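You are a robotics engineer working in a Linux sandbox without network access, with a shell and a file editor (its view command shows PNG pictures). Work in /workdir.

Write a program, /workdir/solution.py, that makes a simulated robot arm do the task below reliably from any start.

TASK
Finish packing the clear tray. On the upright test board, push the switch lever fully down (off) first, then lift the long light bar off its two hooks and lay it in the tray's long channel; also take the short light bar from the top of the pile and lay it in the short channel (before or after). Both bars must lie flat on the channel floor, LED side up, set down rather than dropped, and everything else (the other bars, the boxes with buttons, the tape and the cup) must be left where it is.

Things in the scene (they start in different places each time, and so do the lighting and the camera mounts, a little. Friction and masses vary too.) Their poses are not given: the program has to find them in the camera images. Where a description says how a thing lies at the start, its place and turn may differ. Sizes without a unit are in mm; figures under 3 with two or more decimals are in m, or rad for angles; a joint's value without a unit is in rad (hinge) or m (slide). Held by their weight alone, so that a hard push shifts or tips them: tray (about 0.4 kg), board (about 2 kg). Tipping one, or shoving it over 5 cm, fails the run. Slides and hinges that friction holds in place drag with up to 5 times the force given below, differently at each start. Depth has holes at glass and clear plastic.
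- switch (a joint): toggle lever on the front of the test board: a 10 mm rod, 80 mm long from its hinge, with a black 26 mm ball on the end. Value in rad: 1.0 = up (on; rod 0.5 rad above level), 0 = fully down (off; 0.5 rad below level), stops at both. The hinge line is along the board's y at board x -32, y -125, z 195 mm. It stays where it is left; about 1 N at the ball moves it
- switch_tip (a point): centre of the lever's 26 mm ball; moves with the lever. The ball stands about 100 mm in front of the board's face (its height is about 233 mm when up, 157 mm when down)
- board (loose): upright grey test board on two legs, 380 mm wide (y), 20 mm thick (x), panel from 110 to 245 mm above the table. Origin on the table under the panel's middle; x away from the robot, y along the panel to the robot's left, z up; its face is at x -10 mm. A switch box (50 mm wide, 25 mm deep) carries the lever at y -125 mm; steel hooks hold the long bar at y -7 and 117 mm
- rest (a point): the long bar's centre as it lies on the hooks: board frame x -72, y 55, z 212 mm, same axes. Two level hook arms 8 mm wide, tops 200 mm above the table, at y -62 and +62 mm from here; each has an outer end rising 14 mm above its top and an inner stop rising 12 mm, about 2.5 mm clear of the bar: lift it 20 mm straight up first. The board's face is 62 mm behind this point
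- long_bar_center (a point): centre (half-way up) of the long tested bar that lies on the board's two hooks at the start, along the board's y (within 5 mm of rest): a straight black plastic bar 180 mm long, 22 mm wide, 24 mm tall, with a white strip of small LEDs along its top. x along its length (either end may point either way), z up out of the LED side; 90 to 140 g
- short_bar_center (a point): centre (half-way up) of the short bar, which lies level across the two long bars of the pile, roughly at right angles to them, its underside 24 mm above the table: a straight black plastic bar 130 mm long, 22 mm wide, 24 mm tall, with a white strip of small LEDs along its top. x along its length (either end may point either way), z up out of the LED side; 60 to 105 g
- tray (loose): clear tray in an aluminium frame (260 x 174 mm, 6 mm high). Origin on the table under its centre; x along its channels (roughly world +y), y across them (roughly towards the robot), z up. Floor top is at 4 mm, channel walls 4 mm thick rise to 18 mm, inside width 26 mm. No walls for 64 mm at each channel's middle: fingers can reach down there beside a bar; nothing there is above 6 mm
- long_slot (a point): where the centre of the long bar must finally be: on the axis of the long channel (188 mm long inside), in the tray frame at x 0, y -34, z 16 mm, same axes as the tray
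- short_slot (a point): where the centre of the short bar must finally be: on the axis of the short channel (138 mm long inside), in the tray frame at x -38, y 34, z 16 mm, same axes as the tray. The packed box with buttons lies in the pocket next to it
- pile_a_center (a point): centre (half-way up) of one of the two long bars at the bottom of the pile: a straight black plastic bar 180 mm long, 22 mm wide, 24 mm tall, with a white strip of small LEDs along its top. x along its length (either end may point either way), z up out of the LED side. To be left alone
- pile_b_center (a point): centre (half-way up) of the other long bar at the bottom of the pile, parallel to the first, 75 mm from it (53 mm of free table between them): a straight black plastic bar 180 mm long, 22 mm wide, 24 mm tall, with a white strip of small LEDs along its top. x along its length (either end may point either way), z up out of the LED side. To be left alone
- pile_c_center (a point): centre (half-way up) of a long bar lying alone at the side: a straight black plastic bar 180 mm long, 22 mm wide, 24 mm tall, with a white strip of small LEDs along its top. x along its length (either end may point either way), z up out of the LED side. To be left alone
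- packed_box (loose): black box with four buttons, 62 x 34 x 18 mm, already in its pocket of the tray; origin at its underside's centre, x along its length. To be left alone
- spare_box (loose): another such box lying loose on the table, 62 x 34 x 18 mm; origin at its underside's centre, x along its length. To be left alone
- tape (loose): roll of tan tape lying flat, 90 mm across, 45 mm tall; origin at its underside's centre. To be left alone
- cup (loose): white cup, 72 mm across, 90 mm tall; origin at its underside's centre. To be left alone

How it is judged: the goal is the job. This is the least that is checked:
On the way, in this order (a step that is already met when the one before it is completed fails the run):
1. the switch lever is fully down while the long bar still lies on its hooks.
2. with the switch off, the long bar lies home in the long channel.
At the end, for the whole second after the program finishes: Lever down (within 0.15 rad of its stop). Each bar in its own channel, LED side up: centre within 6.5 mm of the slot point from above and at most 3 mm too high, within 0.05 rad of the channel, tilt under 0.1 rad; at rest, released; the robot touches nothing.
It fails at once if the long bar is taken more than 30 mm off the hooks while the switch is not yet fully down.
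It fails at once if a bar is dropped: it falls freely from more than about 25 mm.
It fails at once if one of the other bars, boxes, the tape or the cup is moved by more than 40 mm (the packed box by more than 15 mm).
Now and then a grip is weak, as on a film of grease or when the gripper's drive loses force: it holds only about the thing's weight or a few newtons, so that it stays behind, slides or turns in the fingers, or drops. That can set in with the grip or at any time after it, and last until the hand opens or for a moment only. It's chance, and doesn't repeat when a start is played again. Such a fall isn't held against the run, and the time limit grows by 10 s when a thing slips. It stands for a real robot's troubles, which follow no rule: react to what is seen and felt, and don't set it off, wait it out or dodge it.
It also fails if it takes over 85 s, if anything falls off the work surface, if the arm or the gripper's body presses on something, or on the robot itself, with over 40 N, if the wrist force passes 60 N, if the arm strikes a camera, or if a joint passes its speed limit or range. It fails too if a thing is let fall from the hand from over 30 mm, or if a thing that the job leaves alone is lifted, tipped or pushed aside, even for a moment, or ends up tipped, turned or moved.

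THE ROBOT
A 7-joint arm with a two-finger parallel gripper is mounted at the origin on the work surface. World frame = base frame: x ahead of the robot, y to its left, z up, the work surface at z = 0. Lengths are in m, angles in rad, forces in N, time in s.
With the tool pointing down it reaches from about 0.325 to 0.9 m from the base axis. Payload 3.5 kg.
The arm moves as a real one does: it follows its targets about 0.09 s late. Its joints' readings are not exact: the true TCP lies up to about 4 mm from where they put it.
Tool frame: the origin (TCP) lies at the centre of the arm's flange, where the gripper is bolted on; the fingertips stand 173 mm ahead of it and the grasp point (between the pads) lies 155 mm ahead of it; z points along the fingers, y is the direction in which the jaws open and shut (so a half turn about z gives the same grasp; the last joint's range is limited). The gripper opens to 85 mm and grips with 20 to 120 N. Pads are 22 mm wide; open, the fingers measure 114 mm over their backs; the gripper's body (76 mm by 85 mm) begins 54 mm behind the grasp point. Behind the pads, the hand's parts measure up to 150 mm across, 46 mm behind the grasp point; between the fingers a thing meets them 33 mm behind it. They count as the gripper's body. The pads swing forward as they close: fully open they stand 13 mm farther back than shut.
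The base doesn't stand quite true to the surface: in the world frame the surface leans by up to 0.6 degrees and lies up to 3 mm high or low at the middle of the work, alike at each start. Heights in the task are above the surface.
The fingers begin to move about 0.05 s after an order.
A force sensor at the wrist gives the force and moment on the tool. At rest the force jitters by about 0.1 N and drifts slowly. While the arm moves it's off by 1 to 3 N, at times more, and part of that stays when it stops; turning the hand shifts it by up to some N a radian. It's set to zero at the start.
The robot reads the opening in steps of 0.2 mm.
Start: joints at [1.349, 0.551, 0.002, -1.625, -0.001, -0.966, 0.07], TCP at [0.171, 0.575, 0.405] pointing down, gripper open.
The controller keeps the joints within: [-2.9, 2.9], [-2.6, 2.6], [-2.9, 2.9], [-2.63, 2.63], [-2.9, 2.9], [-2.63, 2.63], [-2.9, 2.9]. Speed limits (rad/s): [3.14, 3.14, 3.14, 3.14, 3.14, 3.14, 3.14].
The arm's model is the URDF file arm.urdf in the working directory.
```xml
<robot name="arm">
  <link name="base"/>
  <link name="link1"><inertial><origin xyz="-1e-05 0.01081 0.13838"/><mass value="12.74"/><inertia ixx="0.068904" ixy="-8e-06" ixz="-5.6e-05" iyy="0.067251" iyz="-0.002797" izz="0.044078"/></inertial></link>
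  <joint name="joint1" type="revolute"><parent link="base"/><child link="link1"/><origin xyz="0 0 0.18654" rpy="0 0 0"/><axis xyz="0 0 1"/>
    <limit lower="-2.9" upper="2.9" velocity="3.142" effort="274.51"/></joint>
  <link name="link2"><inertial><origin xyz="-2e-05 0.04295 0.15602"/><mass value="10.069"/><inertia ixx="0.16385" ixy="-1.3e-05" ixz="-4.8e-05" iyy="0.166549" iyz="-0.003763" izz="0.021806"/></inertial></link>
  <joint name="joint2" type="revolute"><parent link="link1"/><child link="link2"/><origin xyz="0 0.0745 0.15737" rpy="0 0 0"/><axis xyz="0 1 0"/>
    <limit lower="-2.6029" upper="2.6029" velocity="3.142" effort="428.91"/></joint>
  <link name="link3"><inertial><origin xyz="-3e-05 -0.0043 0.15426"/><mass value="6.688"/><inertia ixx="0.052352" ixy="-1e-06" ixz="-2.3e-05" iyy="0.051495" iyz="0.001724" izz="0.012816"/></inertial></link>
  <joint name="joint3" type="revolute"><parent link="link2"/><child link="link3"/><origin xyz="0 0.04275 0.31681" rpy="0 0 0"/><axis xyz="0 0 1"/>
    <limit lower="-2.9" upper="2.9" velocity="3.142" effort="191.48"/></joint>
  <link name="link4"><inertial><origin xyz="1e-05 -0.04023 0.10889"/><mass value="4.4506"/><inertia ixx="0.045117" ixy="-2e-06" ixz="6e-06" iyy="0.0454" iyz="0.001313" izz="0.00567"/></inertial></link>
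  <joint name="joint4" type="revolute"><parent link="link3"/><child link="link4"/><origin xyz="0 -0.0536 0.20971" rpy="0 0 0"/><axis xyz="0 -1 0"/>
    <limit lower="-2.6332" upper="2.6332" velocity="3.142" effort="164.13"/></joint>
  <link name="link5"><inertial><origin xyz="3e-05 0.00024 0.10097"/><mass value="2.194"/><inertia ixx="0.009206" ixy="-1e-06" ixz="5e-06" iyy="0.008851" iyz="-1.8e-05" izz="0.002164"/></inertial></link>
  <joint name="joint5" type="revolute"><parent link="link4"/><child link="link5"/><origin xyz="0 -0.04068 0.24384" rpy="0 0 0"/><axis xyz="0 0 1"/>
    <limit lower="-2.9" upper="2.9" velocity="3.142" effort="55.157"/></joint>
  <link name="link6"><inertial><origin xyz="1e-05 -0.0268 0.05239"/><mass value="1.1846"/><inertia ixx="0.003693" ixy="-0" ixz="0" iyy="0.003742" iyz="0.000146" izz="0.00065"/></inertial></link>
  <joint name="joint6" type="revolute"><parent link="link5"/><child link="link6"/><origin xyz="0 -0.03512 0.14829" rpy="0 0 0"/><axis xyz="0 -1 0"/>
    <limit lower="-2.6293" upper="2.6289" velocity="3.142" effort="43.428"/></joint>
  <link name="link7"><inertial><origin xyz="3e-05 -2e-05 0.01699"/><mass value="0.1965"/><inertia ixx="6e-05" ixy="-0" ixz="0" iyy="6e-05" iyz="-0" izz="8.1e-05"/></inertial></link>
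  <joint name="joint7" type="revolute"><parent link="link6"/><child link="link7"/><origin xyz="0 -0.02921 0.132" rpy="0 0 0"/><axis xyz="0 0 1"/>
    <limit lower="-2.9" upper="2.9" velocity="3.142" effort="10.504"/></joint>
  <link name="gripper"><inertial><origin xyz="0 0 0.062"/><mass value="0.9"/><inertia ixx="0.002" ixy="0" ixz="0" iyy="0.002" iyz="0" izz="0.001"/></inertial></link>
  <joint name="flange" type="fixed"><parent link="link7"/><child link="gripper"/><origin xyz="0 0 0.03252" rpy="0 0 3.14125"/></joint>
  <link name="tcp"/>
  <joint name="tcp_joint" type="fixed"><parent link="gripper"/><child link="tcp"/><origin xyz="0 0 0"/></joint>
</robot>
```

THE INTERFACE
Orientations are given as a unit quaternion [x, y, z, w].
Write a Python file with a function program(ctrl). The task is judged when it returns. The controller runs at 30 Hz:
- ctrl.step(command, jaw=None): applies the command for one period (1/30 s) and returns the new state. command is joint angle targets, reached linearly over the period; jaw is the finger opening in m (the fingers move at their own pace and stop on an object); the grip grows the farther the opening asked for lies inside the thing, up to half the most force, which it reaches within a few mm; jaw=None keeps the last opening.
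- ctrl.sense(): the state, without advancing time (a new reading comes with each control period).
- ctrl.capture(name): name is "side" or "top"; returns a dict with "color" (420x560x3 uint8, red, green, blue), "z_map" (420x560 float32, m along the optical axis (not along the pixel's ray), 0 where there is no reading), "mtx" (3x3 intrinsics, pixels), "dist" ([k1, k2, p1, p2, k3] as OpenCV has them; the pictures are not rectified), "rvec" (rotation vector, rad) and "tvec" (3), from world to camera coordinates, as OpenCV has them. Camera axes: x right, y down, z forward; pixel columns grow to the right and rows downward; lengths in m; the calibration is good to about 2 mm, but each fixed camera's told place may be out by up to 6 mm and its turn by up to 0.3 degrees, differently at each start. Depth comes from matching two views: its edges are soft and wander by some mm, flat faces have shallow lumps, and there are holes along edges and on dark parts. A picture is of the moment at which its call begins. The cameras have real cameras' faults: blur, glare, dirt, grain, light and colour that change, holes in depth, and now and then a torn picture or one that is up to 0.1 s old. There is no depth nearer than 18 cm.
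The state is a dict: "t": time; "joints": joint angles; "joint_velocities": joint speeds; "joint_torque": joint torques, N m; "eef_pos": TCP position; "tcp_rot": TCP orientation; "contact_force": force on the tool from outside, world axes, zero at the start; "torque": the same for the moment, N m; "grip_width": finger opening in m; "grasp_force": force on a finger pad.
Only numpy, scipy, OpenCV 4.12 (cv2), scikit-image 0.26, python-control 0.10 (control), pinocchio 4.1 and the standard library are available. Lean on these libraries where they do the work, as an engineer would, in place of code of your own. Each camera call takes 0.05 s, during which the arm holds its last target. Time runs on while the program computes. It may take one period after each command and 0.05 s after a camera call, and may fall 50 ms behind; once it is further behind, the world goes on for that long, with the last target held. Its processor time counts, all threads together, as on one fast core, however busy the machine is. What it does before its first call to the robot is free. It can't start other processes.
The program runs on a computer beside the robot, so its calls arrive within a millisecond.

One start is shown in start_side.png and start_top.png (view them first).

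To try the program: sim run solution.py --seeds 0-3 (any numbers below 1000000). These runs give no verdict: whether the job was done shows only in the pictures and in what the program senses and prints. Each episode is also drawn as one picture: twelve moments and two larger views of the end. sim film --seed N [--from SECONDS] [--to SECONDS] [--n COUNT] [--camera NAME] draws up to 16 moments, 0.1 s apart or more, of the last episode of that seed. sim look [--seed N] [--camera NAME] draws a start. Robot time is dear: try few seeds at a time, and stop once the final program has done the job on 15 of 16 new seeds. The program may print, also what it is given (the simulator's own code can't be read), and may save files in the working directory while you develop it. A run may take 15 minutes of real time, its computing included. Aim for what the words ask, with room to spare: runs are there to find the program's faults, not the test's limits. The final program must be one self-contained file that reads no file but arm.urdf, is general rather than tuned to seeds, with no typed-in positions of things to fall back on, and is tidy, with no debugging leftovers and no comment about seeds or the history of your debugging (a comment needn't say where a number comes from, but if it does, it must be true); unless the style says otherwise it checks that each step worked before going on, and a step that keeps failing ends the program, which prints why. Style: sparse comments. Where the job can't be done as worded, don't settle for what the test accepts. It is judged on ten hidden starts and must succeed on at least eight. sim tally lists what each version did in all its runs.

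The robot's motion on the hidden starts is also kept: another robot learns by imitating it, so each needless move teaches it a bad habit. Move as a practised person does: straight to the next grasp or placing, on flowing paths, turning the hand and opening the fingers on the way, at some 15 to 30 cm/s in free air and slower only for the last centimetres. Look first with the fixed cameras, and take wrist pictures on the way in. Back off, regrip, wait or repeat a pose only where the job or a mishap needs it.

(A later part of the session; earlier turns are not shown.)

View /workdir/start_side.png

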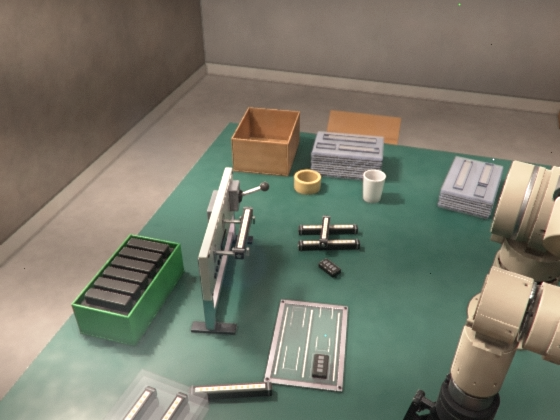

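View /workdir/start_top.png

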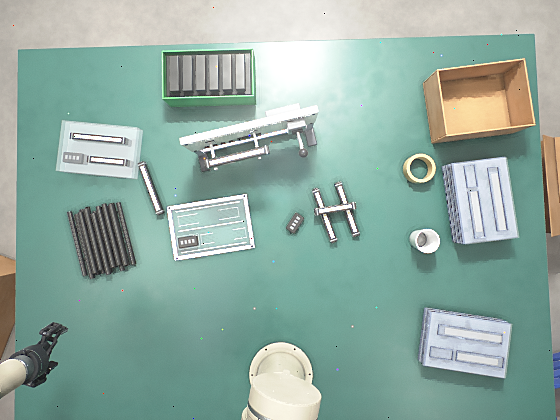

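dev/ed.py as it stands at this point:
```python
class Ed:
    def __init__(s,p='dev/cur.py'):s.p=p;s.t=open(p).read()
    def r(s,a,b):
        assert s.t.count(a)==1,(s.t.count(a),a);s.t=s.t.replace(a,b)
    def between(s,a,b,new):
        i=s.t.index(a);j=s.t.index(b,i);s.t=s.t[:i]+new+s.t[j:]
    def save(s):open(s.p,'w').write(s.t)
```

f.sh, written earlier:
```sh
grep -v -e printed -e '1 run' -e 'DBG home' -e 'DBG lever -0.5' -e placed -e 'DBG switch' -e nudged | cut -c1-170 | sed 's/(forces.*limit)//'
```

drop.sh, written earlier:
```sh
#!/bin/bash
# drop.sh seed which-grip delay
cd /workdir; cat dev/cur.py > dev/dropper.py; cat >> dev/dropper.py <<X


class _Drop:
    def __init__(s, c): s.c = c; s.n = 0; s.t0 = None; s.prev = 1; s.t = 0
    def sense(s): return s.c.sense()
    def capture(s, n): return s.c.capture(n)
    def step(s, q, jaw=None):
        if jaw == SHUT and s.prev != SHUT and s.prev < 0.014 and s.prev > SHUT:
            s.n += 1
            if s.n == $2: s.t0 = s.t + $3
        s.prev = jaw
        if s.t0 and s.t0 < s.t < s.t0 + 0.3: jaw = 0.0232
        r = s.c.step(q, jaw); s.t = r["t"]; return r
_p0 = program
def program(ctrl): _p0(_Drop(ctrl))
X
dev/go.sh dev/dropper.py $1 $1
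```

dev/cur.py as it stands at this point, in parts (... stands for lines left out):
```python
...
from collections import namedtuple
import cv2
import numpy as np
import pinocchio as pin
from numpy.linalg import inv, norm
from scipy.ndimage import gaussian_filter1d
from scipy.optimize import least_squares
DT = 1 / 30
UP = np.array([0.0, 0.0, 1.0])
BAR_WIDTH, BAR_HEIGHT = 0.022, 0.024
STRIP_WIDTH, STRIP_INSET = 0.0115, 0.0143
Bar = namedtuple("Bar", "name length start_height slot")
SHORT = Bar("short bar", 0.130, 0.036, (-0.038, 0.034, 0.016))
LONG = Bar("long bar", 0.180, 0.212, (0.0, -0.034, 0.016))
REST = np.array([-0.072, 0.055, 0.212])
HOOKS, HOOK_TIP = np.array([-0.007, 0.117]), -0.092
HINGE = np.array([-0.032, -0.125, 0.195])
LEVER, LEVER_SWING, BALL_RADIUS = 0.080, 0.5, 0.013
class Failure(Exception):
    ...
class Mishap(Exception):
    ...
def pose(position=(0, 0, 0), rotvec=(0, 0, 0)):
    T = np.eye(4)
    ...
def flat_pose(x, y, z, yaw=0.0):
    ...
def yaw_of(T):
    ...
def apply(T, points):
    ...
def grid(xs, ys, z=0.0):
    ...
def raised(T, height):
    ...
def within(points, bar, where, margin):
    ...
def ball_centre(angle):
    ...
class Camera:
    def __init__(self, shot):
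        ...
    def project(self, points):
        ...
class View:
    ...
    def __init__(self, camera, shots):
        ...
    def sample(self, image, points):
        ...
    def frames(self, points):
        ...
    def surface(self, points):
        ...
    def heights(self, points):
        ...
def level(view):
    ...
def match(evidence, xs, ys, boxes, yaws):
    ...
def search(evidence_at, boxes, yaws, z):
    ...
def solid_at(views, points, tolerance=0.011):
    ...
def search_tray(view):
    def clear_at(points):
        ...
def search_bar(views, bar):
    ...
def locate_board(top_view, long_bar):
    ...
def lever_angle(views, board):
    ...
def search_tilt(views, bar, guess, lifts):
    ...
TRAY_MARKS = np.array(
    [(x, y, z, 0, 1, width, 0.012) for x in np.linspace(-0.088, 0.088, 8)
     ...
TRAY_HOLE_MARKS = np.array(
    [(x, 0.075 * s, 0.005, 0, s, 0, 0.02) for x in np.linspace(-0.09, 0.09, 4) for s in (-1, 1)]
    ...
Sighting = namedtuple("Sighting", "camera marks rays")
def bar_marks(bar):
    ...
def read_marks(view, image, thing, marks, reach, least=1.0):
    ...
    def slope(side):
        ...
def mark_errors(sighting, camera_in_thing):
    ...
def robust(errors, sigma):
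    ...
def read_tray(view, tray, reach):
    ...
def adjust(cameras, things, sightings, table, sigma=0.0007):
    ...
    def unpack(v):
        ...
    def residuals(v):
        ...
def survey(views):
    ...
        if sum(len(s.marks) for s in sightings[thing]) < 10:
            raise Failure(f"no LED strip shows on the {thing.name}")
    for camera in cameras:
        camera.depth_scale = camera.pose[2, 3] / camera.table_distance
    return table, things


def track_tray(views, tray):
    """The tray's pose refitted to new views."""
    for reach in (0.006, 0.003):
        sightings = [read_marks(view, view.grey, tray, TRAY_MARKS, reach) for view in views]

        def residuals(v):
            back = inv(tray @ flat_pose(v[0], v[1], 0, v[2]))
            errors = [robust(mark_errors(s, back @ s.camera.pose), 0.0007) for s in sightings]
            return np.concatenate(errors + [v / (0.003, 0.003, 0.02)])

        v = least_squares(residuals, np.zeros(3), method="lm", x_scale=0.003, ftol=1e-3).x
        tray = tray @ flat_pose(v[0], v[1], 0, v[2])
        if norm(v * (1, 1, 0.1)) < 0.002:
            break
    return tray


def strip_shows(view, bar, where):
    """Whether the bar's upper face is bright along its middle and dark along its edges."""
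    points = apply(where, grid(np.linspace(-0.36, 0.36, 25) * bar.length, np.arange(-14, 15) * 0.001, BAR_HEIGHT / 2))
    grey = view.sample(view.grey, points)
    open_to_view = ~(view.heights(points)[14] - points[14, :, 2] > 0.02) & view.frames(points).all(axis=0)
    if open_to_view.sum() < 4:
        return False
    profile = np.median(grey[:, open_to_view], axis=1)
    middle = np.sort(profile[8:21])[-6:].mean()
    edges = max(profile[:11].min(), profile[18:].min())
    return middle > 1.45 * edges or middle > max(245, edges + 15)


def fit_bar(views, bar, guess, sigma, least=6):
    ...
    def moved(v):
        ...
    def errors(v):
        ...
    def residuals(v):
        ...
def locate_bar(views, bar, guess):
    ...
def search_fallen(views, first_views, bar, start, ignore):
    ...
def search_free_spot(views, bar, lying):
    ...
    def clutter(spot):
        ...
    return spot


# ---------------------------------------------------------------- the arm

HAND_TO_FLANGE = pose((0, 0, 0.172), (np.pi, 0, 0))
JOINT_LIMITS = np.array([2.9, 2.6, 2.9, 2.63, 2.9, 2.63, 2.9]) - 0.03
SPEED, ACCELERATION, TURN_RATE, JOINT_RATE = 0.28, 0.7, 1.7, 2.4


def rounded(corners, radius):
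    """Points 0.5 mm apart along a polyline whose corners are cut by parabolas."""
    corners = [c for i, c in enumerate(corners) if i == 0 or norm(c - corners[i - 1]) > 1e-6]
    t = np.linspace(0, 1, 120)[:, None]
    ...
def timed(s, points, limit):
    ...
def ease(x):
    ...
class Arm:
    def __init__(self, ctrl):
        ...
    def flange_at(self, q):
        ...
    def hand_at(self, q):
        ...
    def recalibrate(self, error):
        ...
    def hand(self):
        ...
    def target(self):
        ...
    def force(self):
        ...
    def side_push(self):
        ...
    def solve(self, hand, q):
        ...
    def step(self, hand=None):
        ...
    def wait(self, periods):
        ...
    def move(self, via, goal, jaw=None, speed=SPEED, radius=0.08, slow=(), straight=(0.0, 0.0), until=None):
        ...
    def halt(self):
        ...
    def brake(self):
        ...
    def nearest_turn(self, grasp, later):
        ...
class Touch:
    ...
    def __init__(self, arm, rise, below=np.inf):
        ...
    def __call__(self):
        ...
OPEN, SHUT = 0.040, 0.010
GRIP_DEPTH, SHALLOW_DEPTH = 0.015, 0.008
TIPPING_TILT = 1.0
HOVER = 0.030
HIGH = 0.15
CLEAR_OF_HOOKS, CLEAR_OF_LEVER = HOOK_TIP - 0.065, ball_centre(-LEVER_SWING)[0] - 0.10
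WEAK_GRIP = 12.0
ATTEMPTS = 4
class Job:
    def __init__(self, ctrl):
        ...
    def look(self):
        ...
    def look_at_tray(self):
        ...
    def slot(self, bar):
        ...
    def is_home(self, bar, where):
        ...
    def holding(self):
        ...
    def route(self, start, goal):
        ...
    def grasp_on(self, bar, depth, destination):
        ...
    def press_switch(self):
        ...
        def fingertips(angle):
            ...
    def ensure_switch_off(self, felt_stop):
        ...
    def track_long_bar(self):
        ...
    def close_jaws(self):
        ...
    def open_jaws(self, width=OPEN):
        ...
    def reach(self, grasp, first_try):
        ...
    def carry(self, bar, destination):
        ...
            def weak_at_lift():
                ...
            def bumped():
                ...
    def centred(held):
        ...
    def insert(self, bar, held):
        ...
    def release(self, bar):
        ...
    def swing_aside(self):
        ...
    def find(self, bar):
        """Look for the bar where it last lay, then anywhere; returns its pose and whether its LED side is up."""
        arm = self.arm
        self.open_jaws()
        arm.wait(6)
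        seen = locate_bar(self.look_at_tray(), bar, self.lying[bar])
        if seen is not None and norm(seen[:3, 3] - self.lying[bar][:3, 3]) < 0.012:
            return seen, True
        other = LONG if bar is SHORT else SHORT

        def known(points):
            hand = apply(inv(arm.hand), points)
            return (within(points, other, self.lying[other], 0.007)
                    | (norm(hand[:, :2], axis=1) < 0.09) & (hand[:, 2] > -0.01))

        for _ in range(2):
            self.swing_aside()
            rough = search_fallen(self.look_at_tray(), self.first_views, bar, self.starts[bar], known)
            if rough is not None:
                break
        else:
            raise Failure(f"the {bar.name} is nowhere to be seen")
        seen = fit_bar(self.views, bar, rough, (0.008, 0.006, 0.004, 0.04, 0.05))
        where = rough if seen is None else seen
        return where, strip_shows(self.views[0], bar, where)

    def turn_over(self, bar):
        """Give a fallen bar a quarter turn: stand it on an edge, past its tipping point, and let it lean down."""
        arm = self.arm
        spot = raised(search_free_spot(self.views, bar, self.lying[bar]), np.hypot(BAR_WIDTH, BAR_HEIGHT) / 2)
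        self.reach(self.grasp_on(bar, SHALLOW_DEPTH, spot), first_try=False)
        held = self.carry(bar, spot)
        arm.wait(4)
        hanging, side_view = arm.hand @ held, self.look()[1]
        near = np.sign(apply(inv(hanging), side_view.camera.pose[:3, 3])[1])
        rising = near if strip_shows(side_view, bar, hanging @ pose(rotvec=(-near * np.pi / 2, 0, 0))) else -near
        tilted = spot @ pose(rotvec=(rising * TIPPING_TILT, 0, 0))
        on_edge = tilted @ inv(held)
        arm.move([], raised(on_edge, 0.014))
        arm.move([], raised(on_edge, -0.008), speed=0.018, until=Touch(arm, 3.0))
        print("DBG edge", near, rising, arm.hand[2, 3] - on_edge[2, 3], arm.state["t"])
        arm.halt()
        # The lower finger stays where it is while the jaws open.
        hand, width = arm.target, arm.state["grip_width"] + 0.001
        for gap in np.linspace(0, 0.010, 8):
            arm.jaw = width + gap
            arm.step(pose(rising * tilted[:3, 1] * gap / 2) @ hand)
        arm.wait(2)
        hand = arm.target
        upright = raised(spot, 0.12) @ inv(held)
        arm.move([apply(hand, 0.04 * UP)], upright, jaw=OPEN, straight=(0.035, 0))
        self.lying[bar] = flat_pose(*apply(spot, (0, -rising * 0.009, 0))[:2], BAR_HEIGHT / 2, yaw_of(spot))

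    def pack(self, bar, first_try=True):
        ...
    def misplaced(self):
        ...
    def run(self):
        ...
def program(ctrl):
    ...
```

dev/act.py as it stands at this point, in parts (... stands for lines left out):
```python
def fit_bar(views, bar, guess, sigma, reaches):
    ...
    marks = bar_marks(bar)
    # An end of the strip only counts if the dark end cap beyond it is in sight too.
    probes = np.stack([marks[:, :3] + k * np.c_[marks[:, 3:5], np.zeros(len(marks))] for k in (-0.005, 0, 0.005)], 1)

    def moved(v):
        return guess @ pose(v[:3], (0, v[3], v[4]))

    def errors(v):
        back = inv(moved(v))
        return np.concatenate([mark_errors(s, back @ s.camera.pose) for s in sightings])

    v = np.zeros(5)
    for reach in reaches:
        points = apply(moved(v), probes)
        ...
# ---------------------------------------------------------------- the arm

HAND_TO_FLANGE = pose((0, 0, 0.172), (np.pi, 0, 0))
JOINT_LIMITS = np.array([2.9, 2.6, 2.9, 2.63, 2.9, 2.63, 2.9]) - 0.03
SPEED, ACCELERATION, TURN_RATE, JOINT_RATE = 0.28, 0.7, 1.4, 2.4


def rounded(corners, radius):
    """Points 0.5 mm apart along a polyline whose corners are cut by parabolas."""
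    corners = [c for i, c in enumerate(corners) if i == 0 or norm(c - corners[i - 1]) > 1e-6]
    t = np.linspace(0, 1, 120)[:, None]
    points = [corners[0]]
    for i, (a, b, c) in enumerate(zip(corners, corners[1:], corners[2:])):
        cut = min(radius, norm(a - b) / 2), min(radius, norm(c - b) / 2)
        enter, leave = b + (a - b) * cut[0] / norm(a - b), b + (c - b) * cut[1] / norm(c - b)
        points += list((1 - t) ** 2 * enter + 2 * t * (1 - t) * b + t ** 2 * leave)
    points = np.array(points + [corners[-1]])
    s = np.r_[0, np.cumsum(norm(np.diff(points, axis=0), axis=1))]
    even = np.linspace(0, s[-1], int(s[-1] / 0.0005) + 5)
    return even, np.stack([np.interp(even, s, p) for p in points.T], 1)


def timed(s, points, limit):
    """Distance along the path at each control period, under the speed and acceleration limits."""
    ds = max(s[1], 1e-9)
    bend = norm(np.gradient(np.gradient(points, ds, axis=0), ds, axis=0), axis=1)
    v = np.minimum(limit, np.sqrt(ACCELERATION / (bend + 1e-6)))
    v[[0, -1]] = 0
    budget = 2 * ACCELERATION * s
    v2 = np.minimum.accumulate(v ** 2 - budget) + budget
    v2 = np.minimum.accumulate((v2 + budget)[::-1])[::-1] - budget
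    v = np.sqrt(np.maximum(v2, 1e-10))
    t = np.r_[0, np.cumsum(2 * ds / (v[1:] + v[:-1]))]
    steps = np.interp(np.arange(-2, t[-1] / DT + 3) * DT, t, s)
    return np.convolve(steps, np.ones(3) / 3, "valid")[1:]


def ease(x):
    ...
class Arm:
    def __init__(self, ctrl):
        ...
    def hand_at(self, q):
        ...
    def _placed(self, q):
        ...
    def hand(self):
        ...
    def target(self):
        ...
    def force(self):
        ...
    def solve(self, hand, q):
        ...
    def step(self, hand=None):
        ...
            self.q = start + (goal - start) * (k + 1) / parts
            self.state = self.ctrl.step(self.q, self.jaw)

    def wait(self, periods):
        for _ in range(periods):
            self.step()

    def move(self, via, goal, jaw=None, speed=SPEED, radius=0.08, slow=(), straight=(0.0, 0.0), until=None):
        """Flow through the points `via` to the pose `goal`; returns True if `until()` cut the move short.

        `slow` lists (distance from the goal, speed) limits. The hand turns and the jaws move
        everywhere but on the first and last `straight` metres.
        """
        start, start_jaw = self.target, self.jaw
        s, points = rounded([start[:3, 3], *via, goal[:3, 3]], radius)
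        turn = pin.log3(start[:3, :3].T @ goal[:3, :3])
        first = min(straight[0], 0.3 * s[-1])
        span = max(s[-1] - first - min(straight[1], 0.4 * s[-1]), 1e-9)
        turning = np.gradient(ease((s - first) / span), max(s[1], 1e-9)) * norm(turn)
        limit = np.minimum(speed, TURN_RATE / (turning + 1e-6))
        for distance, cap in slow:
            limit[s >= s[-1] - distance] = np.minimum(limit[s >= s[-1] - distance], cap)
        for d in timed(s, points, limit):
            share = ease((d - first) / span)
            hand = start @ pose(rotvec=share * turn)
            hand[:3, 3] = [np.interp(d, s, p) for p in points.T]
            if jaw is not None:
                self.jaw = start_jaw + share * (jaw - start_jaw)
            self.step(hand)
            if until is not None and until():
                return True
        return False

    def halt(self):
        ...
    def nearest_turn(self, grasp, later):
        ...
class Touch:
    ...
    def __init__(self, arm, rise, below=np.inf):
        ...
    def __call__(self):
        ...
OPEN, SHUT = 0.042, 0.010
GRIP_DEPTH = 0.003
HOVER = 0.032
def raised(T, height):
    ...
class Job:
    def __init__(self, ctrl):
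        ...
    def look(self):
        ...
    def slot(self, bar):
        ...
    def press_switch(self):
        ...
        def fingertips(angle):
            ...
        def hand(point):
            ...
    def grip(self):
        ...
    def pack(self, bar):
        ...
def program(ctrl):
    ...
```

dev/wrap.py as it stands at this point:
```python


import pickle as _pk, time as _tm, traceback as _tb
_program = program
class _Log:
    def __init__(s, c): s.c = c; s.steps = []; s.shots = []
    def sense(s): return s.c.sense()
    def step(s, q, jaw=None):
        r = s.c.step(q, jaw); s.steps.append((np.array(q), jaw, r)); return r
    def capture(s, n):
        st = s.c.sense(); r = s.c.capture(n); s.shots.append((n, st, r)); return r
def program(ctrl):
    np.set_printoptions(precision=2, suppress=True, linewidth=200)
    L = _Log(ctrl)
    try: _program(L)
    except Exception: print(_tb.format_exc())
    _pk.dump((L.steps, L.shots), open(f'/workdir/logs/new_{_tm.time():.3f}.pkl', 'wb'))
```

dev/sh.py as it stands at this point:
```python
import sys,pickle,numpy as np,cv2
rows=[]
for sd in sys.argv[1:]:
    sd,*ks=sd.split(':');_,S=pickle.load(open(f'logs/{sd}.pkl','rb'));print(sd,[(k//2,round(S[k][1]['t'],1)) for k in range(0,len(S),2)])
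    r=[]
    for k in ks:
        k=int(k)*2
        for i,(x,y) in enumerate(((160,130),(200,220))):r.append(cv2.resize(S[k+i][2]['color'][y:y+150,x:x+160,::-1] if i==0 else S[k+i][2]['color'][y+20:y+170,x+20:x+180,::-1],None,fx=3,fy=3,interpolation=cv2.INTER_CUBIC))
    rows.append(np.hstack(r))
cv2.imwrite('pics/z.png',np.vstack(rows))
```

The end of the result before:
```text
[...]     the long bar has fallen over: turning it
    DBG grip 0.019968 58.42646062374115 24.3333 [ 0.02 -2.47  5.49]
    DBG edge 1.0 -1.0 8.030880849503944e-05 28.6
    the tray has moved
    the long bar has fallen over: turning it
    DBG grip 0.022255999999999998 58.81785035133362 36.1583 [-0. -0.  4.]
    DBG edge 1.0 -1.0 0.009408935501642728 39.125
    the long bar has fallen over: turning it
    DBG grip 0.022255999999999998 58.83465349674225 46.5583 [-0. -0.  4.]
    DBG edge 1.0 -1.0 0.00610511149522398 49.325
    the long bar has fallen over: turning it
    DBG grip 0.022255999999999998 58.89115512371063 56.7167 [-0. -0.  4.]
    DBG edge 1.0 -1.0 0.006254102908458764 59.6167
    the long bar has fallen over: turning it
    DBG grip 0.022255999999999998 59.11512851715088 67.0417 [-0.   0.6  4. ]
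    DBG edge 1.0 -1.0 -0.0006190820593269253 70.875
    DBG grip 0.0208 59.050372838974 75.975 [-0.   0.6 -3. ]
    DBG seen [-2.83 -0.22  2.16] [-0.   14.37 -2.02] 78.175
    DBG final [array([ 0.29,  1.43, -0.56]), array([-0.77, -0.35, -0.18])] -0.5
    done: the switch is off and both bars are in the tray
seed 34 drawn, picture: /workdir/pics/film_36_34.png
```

```bash
cd /workdir; sim film --seed 34 --from 37.3 --to 41.3 --n 9 --camera top;  sim film --seed 34 --from 37.3 --to 41.3 --n 9; ls -la logs/34.pkl; python - <<'E'
import pickle,io,numpy as np
# salvage the step list from the truncated log
b=open('logs/34.pkl','rb').read()
U=pickle._Unpickler(io.BytesIO(b))
try:U.load()
except Exception as ex:pass
st=[x for x in U.memo.values() if isinstance(x,list) and len(x)>1000][0]
pickle.dump((st,[]),open('logs/34b.pkl','wb'))
E
python dev/pl.py 34b 38.3 39.6 48.7 49.5
```

```text
picture: /workdir/pics/part_2_34.png
picture: /workdir/pics/part_3_34.png
-rw-r--r-- 1 agent agent 67108864 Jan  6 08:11 logs/34.pkl
38.33 [260.5 293.6 218.3] [ 0.7  0.1 -0.9] [12.6  5.8  0.4] jaw 10.0 22.3 58.8
38.36 [258.7 294.6 217.9] [ 0.8  0.5 -1.1] [15.3 12.2  0.4] jaw 10.0 22.3 58.8
38.39 [256.7 295.6 217.3] [ 0.3 -1.9 -1.1] [ 0.1  6.9 -2.1] jaw 10.0 22.3 58.8
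38.42 [254.3 297.6 216.6] [ 0.9 -0.7 -0.9] [ 5.4 14.7 -2.3] jaw 10.0 22.3 58.8
38.46 [251.9 300.  215.7] [ 0.9  0.3 -1.1] [17.9 15.3  0.2] jaw 10.0 22.3 58.8
38.49 [249.3 302.6 214.7] [ 1.9 -1.1 -0.7] [16.6 10.5  0.5] jaw 10.0 22.3 58.8
38.52 [246.1 305.4 213.4] [ 3.  -1.3 -0.1] [18.2 17.  -1.6] jaw 10.0 22.3 58.8
38.56 [241.6 309.4 211.4] [ 3.2 -4.7  0.5] [-9.2  0.8 -3.5] jaw 10.0 22.3 58.8
38.59 [235.2 315.9 208.3] [ 3.  -4.  -0.7] [ 3.2 14.3 -4.6] jaw 10.0 22.3 58.8
38.62 [228. 324. 204.] [ 2.  -1.4 -1.3] [31.5 31.2 -0. ] jaw 10.0 22.3 58.8
38.66 [221.1 331.6 199.1] [1.  0.1 0.1] [40.  33.1  0.9] jaw 10.0 22.3 58.9
38.69 [214.6 338.4 193.7] [ 2.4 -1.5  0.2] [35.6 34.2 -1.3] jaw 10.0 22.3 58.9
38.73 [208.1 344.8 187.8] [ 1.7 -2.3  0.4] [34.8 34.6 -1.7] jaw 10.0 22.3 58.9
38.76 [201.7 351.1 181.3] [2.7 0.1 0.3] [40.5 41.4 -2.8] jaw 10.0 22.3 58.9
38.79 [195.5 357.  174.3] [ 3.7 -0.9 -0.4] [43.8 45.  -2. ] jaw 10.0 22.3 58.9
38.83 [189.7 362.6 167. ] [ 1.7 -1.9  0.2] [47.2 47.8 -2.9] jaw 10.0 22.3 58.9
38.86 [184.3 367.8 159.1] [ 1.  -1.7  0.7] [49.3 50.1 -3. ] jaw 10.0 22.3 58.9
38.89 [179.1 372.8 150.8] [ 2.4 -2.2  0.9] [46.5 46.1 -2.3] jaw 10.0 22.3 58.9
38.92 [174.  377.5 141.6] [ 4.7 -2.7  2.6] [43.3 38.7  1.2] jaw 10.0 22.3 58.9
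38.96 [168.7 381.6 131.6] [ 1.2 -1.2  1.7] [58.8 52.   2. ] jaw 10.0 22.3 58.9
38.99 [164.1 384.2 122.7] [ 0.4 -1.6 -2.3] [82.2 84.6 -3.6] jaw 10.0 22.3 58.9
39.02 [161.9 384.8 117.6] [ 0.2 -1.4 -4.2] [87.3 97.  -9.6] jaw 10.0 22.3 58.9
39.06 [162.3 384.1 116.9] [ 1.8 -1.6 -2.7] [75.8 80.8 -6. ] jaw 10.0 22.3 58.9
39.09 [164.  382.9 118.8] [ 2.3 -2.  -0.7] [54.8 59.  -7. ] jaw 10.0 22.3 58.9
39.12 [165.7 382.1 121.3] [ 2.8 -2.6  1.3] [48.  48.5 -4.9] jaw 10.0 22.3 58.9
39.16 [166.7 382.  123.3] [ 3.3 -2.9  1.7] [48.4 47.3 -2.4] jaw 10.0 22.3 58.9
39.19 [167.1 382.4 124.5] [ 3.1 -2.7  2.3] [51.8 49.4 -1.1] jaw 23.3 22.3 58.9
39.23 [167.1 382.8 124.7] [ 3.4 -1.7  1.3] [54.6 47.2  5.8] jaw 24.7 23.1 34.1
39.26 [166.6 382.6 123.8] [ 2.5 -1.9  0.4] [55.6 58.8 -4.9] jaw 26.1 24.1 0.3
39.29 [166.4 382.5 123.4] [ 2.2 -2.5 -0.1] [61.6 64.6 -7.1] jaw 27.5 25.6 0.6
39.33 [166.7 382.4 123.8] [ 2.9 -1.2  1. ] [57.8 56.5 -2.2] jaw 29.0 27.0 0.5
39.36 [167.1 381.9 124.4] [ 3.7 -1.9  1.3] [40.  37.   0.1] jaw 30.4 28.5 0.0
39.39 [167.3 381.3 124.8] [ 3.2 -2.8  1.6] [41.6 41.4 -4.3] jaw 31.8 30.0 0.0
39.42 [167.5 380.9 125.1] [ 3.  -2.8  1.7] [43.1 43.2 -4. ] jaw 33.3 31.2 0.0
39.46 [167.7 380.5 125.6] [ 3.3 -2.9  1.6] [42.5 42.9 -3.8] jaw 33.3 32.7 0.0
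39.49 [168.  380.3 126.2] [ 3.2 -2.6  1.9] [41.3 40.6 -3.5] jaw 33.3 33.3 0.0
39.52 [168.1 380.2 126.5] [ 3.4 -2.7  2.2] [40.9 39.6 -2.3] jaw 33.3 33.3 0.0
39.56 [168.1 380.2 126.4] [ 3.1 -2.4  1.7] [42.3 40.9 -2.7] jaw 33.3 33.3 0.0
39.59 [168.  380.2 126.3] [ 3.1 -2.3  1.4] [43.7 42.8 -3.7] jaw 33.3 33.3 0.0

48.73 [266.1 328.2 213.4] [ 0.5 -0.2 -0.7] [ 8.1 14.5 -1.4] jaw 10.0 22.3 58.8
48.76 [262.4 332.  211.8] [-1.   1.8 -2.4] [26.9 26.9 -0.6] jaw 10.0 22.3 58.8
48.79 [259.  335.2 210.2] [-0.2  1.4 -2. ] [34.4 24.7  1.3] jaw 10.0 22.3 58.8
48.83 [254.8 338.6 208. ] [ 2.6 -3.8 -0.6] [-3.3  5.2 -4.1] jaw 10.0 22.3 58.8
48.86 [248.7 344.3 204.5] [ 3.  -3.   0.1] [ 0.4 13.9 -5.3] jaw 10.0 22.3 58.8
48.89 [241.6 352.1 199.7] [ 1.7  0.4 -0.5] [30.9 33.3 -1.5] jaw 10.0 22.3 58.9
48.92 [234.7 359.7 194.1] [ 1.4 -0.  -1.1] [42.6 39.6  0.7] jaw 10.0 22.3 58.9
48.96 [228.4 366.4 188.2] [ 2.9 -0.8 -1.5] [39.3 38.7 -0.8] jaw 10.0 22.3 58.9
48.99 [222.3 372.6 181.8] [ 3.2 -1.7 -1.4] [39.8 38.   0.1] jaw 10.0 22.3 58.9
49.02 [216.2 378.5 174.7] [ 2.3 -2.5 -1.5] [42.8 43.3 -1.6] jaw 10.0 22.3 58.9
49.06 [210.3 384.1 167.3] [ 2.1 -3.8 -0.3] [45.4 48.9 -3.5] jaw 10.0 22.3 58.9
49.09 [204.8 389.5 159.4] [ 0.3 -3.3  0.1] [49.1 51.1 -3.1] jaw 10.0 22.3 58.9
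49.12 [199.7 394.5 151.1] [ 1.1 -3.   1. ] [46.1 47.1 -2.4] jaw 10.0 22.3 58.9
49.16 [194.6 399.3 141.9] [ 3.5 -3.2  2.5] [43.4 38.   1. ] jaw 10.0 22.3 58.9
49.19 [189.2 403.4 131.8] [ 1.2 -1.5  0.9] [57.6 52.1  3.3] jaw 10.0 22.3 58.9
49.23 [184.6 405.9 122.7] [ 1.  -0.6 -2.5] [82.3 84.3 -2.8] jaw 10.0 22.3 58.9
49.26 [182.2 406.6 117.5] [ 0.5 -0.7 -5.2] [88.  97.8 -9.6] jaw 10.0 22.3 58.9
49.29 [182.5 405.9 116.7] [ 2.2 -2.7 -2.8] [76.2 82.5 -8.2] jaw 10.0 22.3 58.9
49.33 [184.2 404.7 118.6] [ 2.6 -3.4  0.6] [54.8 60.2 -7.6] jaw 10.0 22.3 58.9
49.36 [186.  404.  121.2] [ 3.9 -4.   1.1] [45.1 46.7 -4.9] jaw 10.0 22.3 58.9
49.39 [187.1 404.  123. ] [ 4.3 -3.1  1.3] [44.6 42.1 -0.4] jaw 23.3 22.3 58.9
49.42 [186.9 404.5 123. ] [ 5.2 -1.7  1.9] [49.3 38.5  7.2] jaw 24.7 23.1 34.4
49.46 [185.5 404.9 121.5] [ 2.4 -1.3 -0.7] [54.2 56.  -5. ] jaw 26.1 24.1 0.2
49.49 [184.6 405.  120.6] [ 0.4 -2.3 -1.5] [67.2 75.6 -9.9] jaw 27.5 25.6 0.6
```

```bash
cd /workdir; python - <<'E'
import sys;sys.path.insert(0,'dev')
from ed import Ed
e=Ed()
e.r("SPEED, ACCELERATION, TURN_RATE, JOINT_RATE = 0.28, 0.7, 1.7, 2.4","SPEED, ACCELERATION, JOINT_RATE = 0.28, 0.7, 2.4\nTRAVEL_PER_RADIAN = np.array([0.4, 0.4, 0.15])")
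e.between("def rounded(","def timed(",'''def resampled(points):
    """Arc lengths and points, evenly spaced about 0.5 mm apart, along a polyline."""
    s = np.r_[0, np.cumsum(norm(np.diff(points, axis=0), axis=1))]
    even = np.linspace(0, s[-1], int(s[-1] / 0.0005) + 40)
    return even, np.stack([np.interp(even, s, p) for p in points.T], axis=1)


def rounded(corners, radius=0.08):
    """The polyline with its corners cut by parabolas."""
    corners = [c for i, c in enumerate(corners) if i == 0 or norm(c - corners[i - 1]) > 1e-6]
    t = np.linspace(0, 1, 120)[:, None]
    points = [corners[0]]
    for a, b, c in zip(corners, corners[1:], corners[2:]):
        enter, leave = (b + (p - b) * min(radius / norm(p - b), 0.5) for p in (a, c))
        points += list((1 - t) ** 2 * enter + 2 * t * (1 - t) * b + t ** 2 * leave)
    return np.array(points + [corners[-1]])


''')
e.r("speed=SPEED, radius=0.08, slow","speed=SPEED, slow")
e.between("        s, points = rounded([start","            self.step(hand)\n            if until",'''        s, points = resampled(rounded([start[:3, 3], *via, goal[:3, 3]]))
        first, last = min(straight[0], 0.3 * s[-1]), min(straight[1], 0.4 * s[-1])
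        shares = ease((s - first) / max(s[-1] - first - last, 1e-9))
        turn = pin.log3(start[:3, :3].T @ goal[:3, :3])
        # Turning counts as a fourth direction of travel, so that the same limits keep it smooth.
        sweep = max(norm(turn * TRAVEL_PER_RADIAN), 1e-6)
        s, points = resampled(np.c_[points, shares * sweep])
        limit = np.full(len(s), speed)
        for distance, cap in slow:
            limit = np.where(s >= s[-1] - distance, np.minimum(limit, cap), limit)
        for d in timed(s, points, limit):
            *position, swept = (np.interp(d, s, p) for p in points.T)
            hand = start @ pose(rotvec=turn * swept / sweep)
            hand[:3, 3] = position
            if jaw is not None:
                self.jaw = start_jaw + (jaw - start_jaw) * swept / sweep
''')
e.r('''        arm.move([], raised(on_edge, 0.014))
        arm.move([], raised(on_edge, -0.008), speed=0.018, until=Touch(arm, 3.0))
''','''        arm.move([], raised(on_edge, 0.012))
        arm.move([], raised(on_edge, -0.007), speed=0.018, until=Touch(arm, 3.0, on_edge[2, 3] + 0.006))
''')
e.r("        self.lying[bar] = flat_pose(*apply(spot, (0, -rising * 0.009, 0))[:2], BAR_HEIGHT / 2, yaw_of(spot))\n","        self.lying[bar] = None\n")
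e.between("        arm.wait(6)\n","        other = LONG",'''        if self.lying[bar] is not None:
            arm.wait(6)
            seen = locate_bar(self.look_at_tray(), bar, self.lying[bar])
            if seen is not None and norm(seen[:3, 3] - self.lying[bar][:3, 3]) < 0.008:
                return seen, True
''')
e.r('''        where = rough if seen is None else seen
''','''        where = rough if seen is None or abs((inv(rough) @ seen)[1, 3]) > 0.007 else seen
''')
e.between("def track_tray","def strip_shows",'''def track_tray(views, tray):
    """The tray's pose refitted to new views; unchanged if too little of it shows."""
    marks = TRAY_MARKS

    def errors(v):
        back = inv(fitted @ flat_pose(v[0], v[1], 0, v[2]))
        return np.concatenate([mark_errors(s, back @ s.camera.pose) for s in sightings])

    fitted = tray
    for reach in (0.006, 0.003):
        points = apply(fitted, marks[:, None, :3] + np.array([(-0.01, 0, 0), (0, 0, 0), (0.01, 0, 0)]))
        shown = [~(view.heights(points) > 0.025).any(axis=1) & view.frames(points).all(axis=1) for view in views]
        sightings = [read_marks(view, view.grey, fitted, marks[s], reach) for view, s in zip(views, shown) if s.any()]
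        if sum(len(s.marks) for s in sightings) < 20:
            return tray
        v = least_squares(lambda v: np.r_[robust(errors(v), 0.0007), v / (0.003, 0.003, 0.02)], np.zeros(3),
                          method="lm", x_scale=0.003, ftol=1e-3).x
        agreeing = np.abs(errors(v)) < 0.001
        fitted = fitted @ flat_pose(v[0], v[1], 0, v[2])
        if norm(v * (1, 1, 0.1)) < 0.002:
            break
    return fitted if agreeing.mean() > 0.6 else tray


''')
e.t=e.t.replace('''    marks = TRAY_MARKS

    def errors''','''
    def errors''').replace("apply(fitted, marks[:, None","apply(fitted, TRAY_MARKS[:, None").replace('''        sightings = [read_marks(view, view.grey, fitted, marks[s], reach) for view, s in zip(views, shown) if s.any()]''','''        sightings = [read_marks(view, view.grey, fitted, TRAY_MARKS[s], reach)
                     for view, s in zip(views, shown) if s.any()]''')
e.save()
w=open('dev/wrap.py').read().replace("s.shots.append((n, st, r))","s.shots.append((n, st, dict(r, z_map=r['z_map'] if len(s.shots) < 36 else None)))").replace("st = s.c.sense();","st = s.c.sense();")
open('dev/wrap.py','w').write(w)
E
cat > dev/tt.py <<'E'
import sys,pickle;sys.path.insert(0,'dev')
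from cur import *
np.set_printoptions(precision=1,suppress=True,linewidth=220)
for sd in sys.argv[1:]:
    _,shots=pickle.load(open(f'logs/{sd}.pkl','rb'))
    V=[View(Camera(shots[i][2]),[shots[i][2],shots[i+2][2]]) for i in(0,1)]
    table,th=survey(V);print(sd,end=' ')
    for k in range(4,len(shots),2):
        W=[View(V[i].camera,[shots[k+i][2]]) for i in(0,1)];c=inv(th['tray'])@track_tray(W,th['tray']);print(np.r_[c[:2,3],.09*yaw_of(c)]*1e3,end='')
    print()
E
python dev/tt.py 8 9 11 20 21 23 26 27 31 32;  (dev/drop.sh 33 1 1.5; dev/drop.sh 34 2 1.4) | sh dev/f.sh
```

```text
8 [ 0.   0.  -0.1][ 0.   0.  -0.1][-0.1 -0.  -0. ][-0.1 -0.1 -0. ][-0.2 -0.  -0.1]
9 [0. 0. 0.][ 0. -0.  0.][ 0.1 -0.1  0. ][ 0.1 -0.1  0. ][-0.   0.  -0.1]
11 [ 0.1  0.  -0.1][ 0.1  0.  -0.1][ 0.2 -0.   0. ][ 0.2 -0.   0.1][ 0.1  0.  -0. ]
20 [ 0. -0. -0.][ 0.1 -0.  -0. ][-0.1 -0.1 -0. ][-0.2 -0.1 -0. ][-0.2 -0.  -0. ]
21 [ 0. -0. -0.][ 0. -0. -0.][-0.   0.  -0.1][-0.1 -0.  -0.1][-0.1 -0.  -0.1]
23 [-0.1 -0.1 -0. ][ 0.  -0.1 -0.1][-0.  -0.1 -0. ][-0.1 -0.1 -0. ][-0.1 -0.1 -0. ][-0.1 -0.1 -0. ]
26 [ 0. -0. -0.][-0. -0. -0.][-0.1 -0.  -0.1][-0.  -0.  -0.1][-0.  -0.  -0.1]
27 [ 0.1 -0.  -0.1][ 0.1 -0.1 -0. ][ 0.1 -0.1 -0.1][ 0.  -0.1 -0.1][-0.  -0.1 -0. ]
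31 [-0.  -0.1 -0. ][-0.  -0.1 -0. ][-0.2  0.5 -0.4][-0.2  0.5 -0.4][-0.2  0.5 -0.4][-0.1  0.5 -0.4][-0.2  0.5 -0.3]
32 [0.1 0.  0. ][0.  0.  0.1][ 0.  -0.   0.1][0.  0.1 0. ][-0.2  0.   0. ][-0.1  0.   0. ][-0.1 -0.   0. ]
seed 33: ran (43.18 s, 1.07 s of it while the program computed)
  peaks : {'wrist_N': 11.31, 'joint_speed': 0.67}
    DBG grip 0.020592 59.18615520000458 8.6583 [ 0.  -0.6 -3. ]
    short bar: it slipped out of the fingers 10.6583
    the short bar has fallen over: turning it
    DBG grip 0.023295999999999997 55.94179876148701 16.8917 [-0.  0.  4.]
    DBG edge 1.0 -1.0 -0.0017328603573838856 22.4917
    DBG grip 0.020592 59.240580797195435 30.6 [-0.   0.6 -3. ]
    DBG seen [-1.21  0.87  0.57] [ 0.    5.73 -4.97] 32.7333
    DBG grip 0.020592 59.48494613170624 37.3 [-0.  0. -3.]
    DBG seen [0.48 0.32 0.66] [-0.   11.12 -1.15] 39.5
    DBG final [array([ 0.2 , -0.01, -0.86]), array([ 0.25, -0.16, -0.72])] -0.5
    done: the switch is off and both bars are in the tray
seed 33 drawn, picture: /workdir/pics/film_37_33.png
seed 34: ran (80.81 s, 1.81 s of it while the program computed)
  peaks : {'wrist_N': 13.67, 'joint_speed': 0.7}
    DBG grip 0.020592 59.08422231674194 9.0 [ 0.  0. -3.]
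    DBG seen [ 0.51  1.28 -0.2 ] [-0.   0.9 -0.1] 11.7333
    DBG grip 0.020592 59.23055291175842 16.1667 [-0.  0. -3.]
    long bar: it slipped out of the fingers 18.0667
    the long bar has fallen over: turning it
    DBG grip 0.022879999999999998 57.13088864693418 24.2417 [-0.  -0.6  4. ]
    DBG edge 1.0 -1.0 0.0008457034697585616 29.2417
    the long bar has fallen over: turning it
    DBG grip 0.022255999999999998 58.65671932697296 37.1667 [-0. -0.  4.]
    DBG edge 1.0 -1.0 -0.0004335138496608035 41.8
    the long bar has fallen over: turning it
    DBG grip 0.022255999999999998 58.79634976387024 49.7333 [-0. -0.  4.]
    DBG edge 1.0 -1.0 -0.0004888298132431738 54.4
    the long bar has fallen over: turning it
    DBG grip 0.022255999999999998 58.98115038871765 62.3167 [-0.   0.6  4. ]
    DBG edge 1.0 -1.0 -0.0007883246786528769 66.7833
    DBG grip 0.0208 58.986700773239136 74.65 [-0. -0. -3.]
    DBG seen [-2.44  0.12  2.46] [ 0.    9.6  -1.67] 76.9833
    DBG final [array([ 0.  ,  0.85, -0.53]), array([-0.78, -0.66, -0.25])] -0.5
    done: the switch is off and both bars are in the tray
seed 34 drawn, picture: /workdir/pics/film_38_34.png
```

```bash
cd /workdir; sim film --seed 34 --from 41.6 --to 43.2 --n 9; python dev/pl.py 34 41.5 43.0; python - <<'E'
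import pickle,cv2,numpy as np
_,S=pickle.load(open('logs/34.pkl','rb'));print([(n,round(s['t'],1)) for n,s,_ in S][::2])
k0=12
cv2.imwrite('pics/z.png',np.vstack([np.hstack([cv2.resize(S[k+i][2]['color'][y:y+110,x:x+110,::-1],None,fx=2.4,fy=2.4,interpolation=cv2.INTER_CUBIC) for k in range(k0,k0+14,2)]) for i,(x,y) in enumerate(((130,250),(370,310)))]))
E
```

View /workdir/pics/z.png

View /workdir/pics/part_4_34.png

```text
picture: /workdir/pics/part_4_34.png
41.50 [204.3 364.  115.6] [ 3.1 -2.7  0.5] [63.2 51.7 -3.2] jaw 10.0 22.3 58.8
41.53 [204.3 364.  115. ] [ 3.2 -2.6  0.4] [63.4 52.6 -3.5] jaw 10.0 22.3 58.8
41.57 [204.3 364.1 114.4] [ 2.9 -2.7  0.1] [63.1 52.1 -2.9] jaw 10.0 22.3 58.8
41.60 [204.3 364.1 113.8] [ 2.6 -2.4  0.1] [62.8 52.5 -2.7] jaw 10.0 22.3 58.8
41.63 [204.3 364.1 113.1] [ 2.4 -2.4 -0. ] [63.1 52.  -2.7] jaw 10.0 22.3 58.8
41.67 [204.3 364.1 112.5] [ 2.4 -2.9 -0. ] [62.8 52.  -3.1] jaw 10.0 22.3 58.8
41.70 [204.3 364.1 112. ] [ 2.6 -2.8  0.7] [50.6 48.4  0.3] jaw 10.0 22.3 58.8
41.73 [204.3 364.  111.5] [ 2.6 -2.6  2. ] [33.6 41.2  1.7] jaw 10.0 22.3 58.9
41.77 [204.4 364.  111.1] [ 2.4 -2.1  3.5] [15.  36.8  1. ] jaw 10.0 22.3 59.0
41.80 [204.5 363.9 110.7] [ 2.8 -2.   5.3] [-6.3 28.8  1.8] jaw 10.0 22.3 59.1
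41.83 [204.5 363.9 110.3] [-2.1  0.9 11.2] [-50.3  21.3 -23.9] jaw 10.0 22.3 63.4
41.87 [204.4 363.9 110.2] [-1.2  1.1 12.1] [-58.7   5.8 -19.7] jaw 23.3 22.3 64.4
41.90 [204.4 363.9 110.3] [ 2.  -2.   8.1] [-31.7   7.6  -8.3] jaw 24.7 23.1 36.8
41.93 [204.5 363.8 110.4] [ 1.  -3.4  5.2] [-13.1   8.9 -24.7] jaw 26.1 24.1 3.5
41.97 [204.8 363.5 110.9] [ 1.7 -2.6  9.8] [-22.8   1.4 -22.8] jaw 27.5 25.6 2.6
42.00 [205.  363.2 111.5] [ 4.7 -4.7  6. ] [-14.2 -12.1  -3.6] jaw 29.0 27.0 1.1
42.03 [205.2 362.9 112. ] [ 4.6 -4.8  5.7] [-3.4 -5.1 -1.7] jaw 30.4 28.5 0.9
42.07 [205.5 362.6 112.6] [ 4.5 -4.7  5.5] [ 1.3 -1.8 -0.7] jaw 31.8 29.7 0.8
42.10 [205.8 362.3 113.2] [ 3.7 -4.5  4.8] [ 6.6  4.7 -3.1] jaw 33.3 31.2 0.6
42.13 [206.  362.  113.8] [ 3.4 -4.5  4.3] [12.5 12.4 -4.8] jaw 33.3 32.7 0.5
42.17 [206.1 362.  114.3] [ 2.3 -3.6  1.3] [43.  37.7 -6.2] jaw 33.3 33.3 0.0
42.20 [206.3 362.1 114.6] [ 2.5 -2.6  1.5] [51.1 45.4 -5.2] jaw 33.3 33.3 0.3
42.23 [206.3 362.2 114.8] [ 2.6 -3.   1.4] [47.1 38.6 -3.3] jaw 33.3 33.3 0.1
42.27 [206.3 362.2 114.9] [ 2.8 -3.   1.2] [48.2 40.8 -3.5] jaw 33.3 33.3 0.1
42.30 [206.2 362.3 114.9] [ 3.5 -3.1  0.8] [55.1 40.9  0.9] jaw 33.3 33.3 0.2
42.33 [206.  362.4 115.3] [ 3.2 -2.8  0.5] [54.5 43.3  0. ] jaw 33.3 33.3 0.1
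42.37 [205.4 362.8 116.2] [ 3.4 -2.9  1.6] [45.6 38.  -2.5] jaw 33.3 33.3 0.0
42.40 [204.2 363.9 117.5] [ 3.3 -3.   1.3] [44.7 37.1 -3.8] jaw 33.3 33.3 0.0
42.43 [202.4 366.  119.2] [ 3.4 -3.2  0.9] [46.4 37.6 -4.1] jaw 33.3 33.3 0.0
42.47 [200.2 368.7 121.3] [ 3.1 -3.5  2.1] [45.9 37.6 -3. ] jaw 33.3 33.3 0.0
42.50 [197.8 371.8 123.5] [ 2.  -2.8  2.3] [47.1 38.2 -3.3] jaw 33.3 33.3 0.0
42.53 [195.4 374.8 125.9] [ 1.8 -3.2  2.2] [48.7 39.5 -2. ] jaw 33.3 33.3 0.0
42.57 [193.3 377.3 128.4] [ 0.9 -3.1  0.2] [50.6 41.6 -2. ] jaw 33.3 33.3 0.0
42.60 [191.8 379.1 131.1] [ 1.5 -1.7  0.4] [50.7 41.8 -2.4] jaw 33.3 33.3 0.0
42.63 [190.7 380.3 134.1] [ 1.  -2.   0.9] [48.1 40.5 -2.2] jaw 33.3 33.3 0.0
42.67 [190.2 380.9 137.1] [ 2.  -2.3  1.6] [45.5 36.7 -4. ] jaw 33.3 33.3 0.0
42.70 [190.  381.3 139.7] [ 2.6 -3.   1.1] [44.  36.9 -3.3] jaw 33.3 33.3 0.0
42.73 [190.  381.5 142.1] [ 2.7 -1.   0.1] [52.1 41.7 -1.7] jaw 33.4 33.3 0.0
42.77 [190.3 381.  144.8] [ 2.7 -1.8  0.6] [47.8 37.5 -0.8] jaw 33.5 33.3 0.0
42.80 [190.5 380.3 147.7] [ 1.6 -2.4  1.4] [46.9 39.8 -4.5] jaw 33.5 33.5 0.0
42.83 [191.  379.4 151. ] [ 2.  -2.2  1. ] [49.7 40.  -1.6] jaw 33.6 33.5 0.0
42.87 [191.9 378.1 154.7] [ 2.3 -1.8  0.8] [48.1 39.1 -3.8] jaw 33.8 33.7 0.0
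42.90 [193.  376.6 158.8] [ 2.2 -3.2  1.3] [45.7 38.2 -4.5] jaw 33.9 33.7 0.0
42.93 [194.2 375.  163.2] [ 2.6 -2.1  1.1] [46.  37.9 -3.3] jaw 34.0 33.9 0.0
42.97 [195.7 373.4 167.8] [ 2.1 -2.8  0. ] [46.4 37.5 -1.8] jaw 34.2 33.9 0.0
43.00 [197.3 371.6 172.7] [ 1.9 -2.9  1.2] [45.2 38.  -2.9] jaw 34.3 34.1 0.0

[('top', 0.0), ('top', 0.1), ('top', 11.7), ('top', 13.1), ('top', 18.5), ('top', 20.5), ('top', 26.1), ('top', 33.6), ('top', 38.6), ('top', 46.1), ('top', 51.2), ('top', 58.7), ('top', 63.7), ('top', 71.1), ('top', 77.0), ('top', 78.4), ('top', 79.3)]
```

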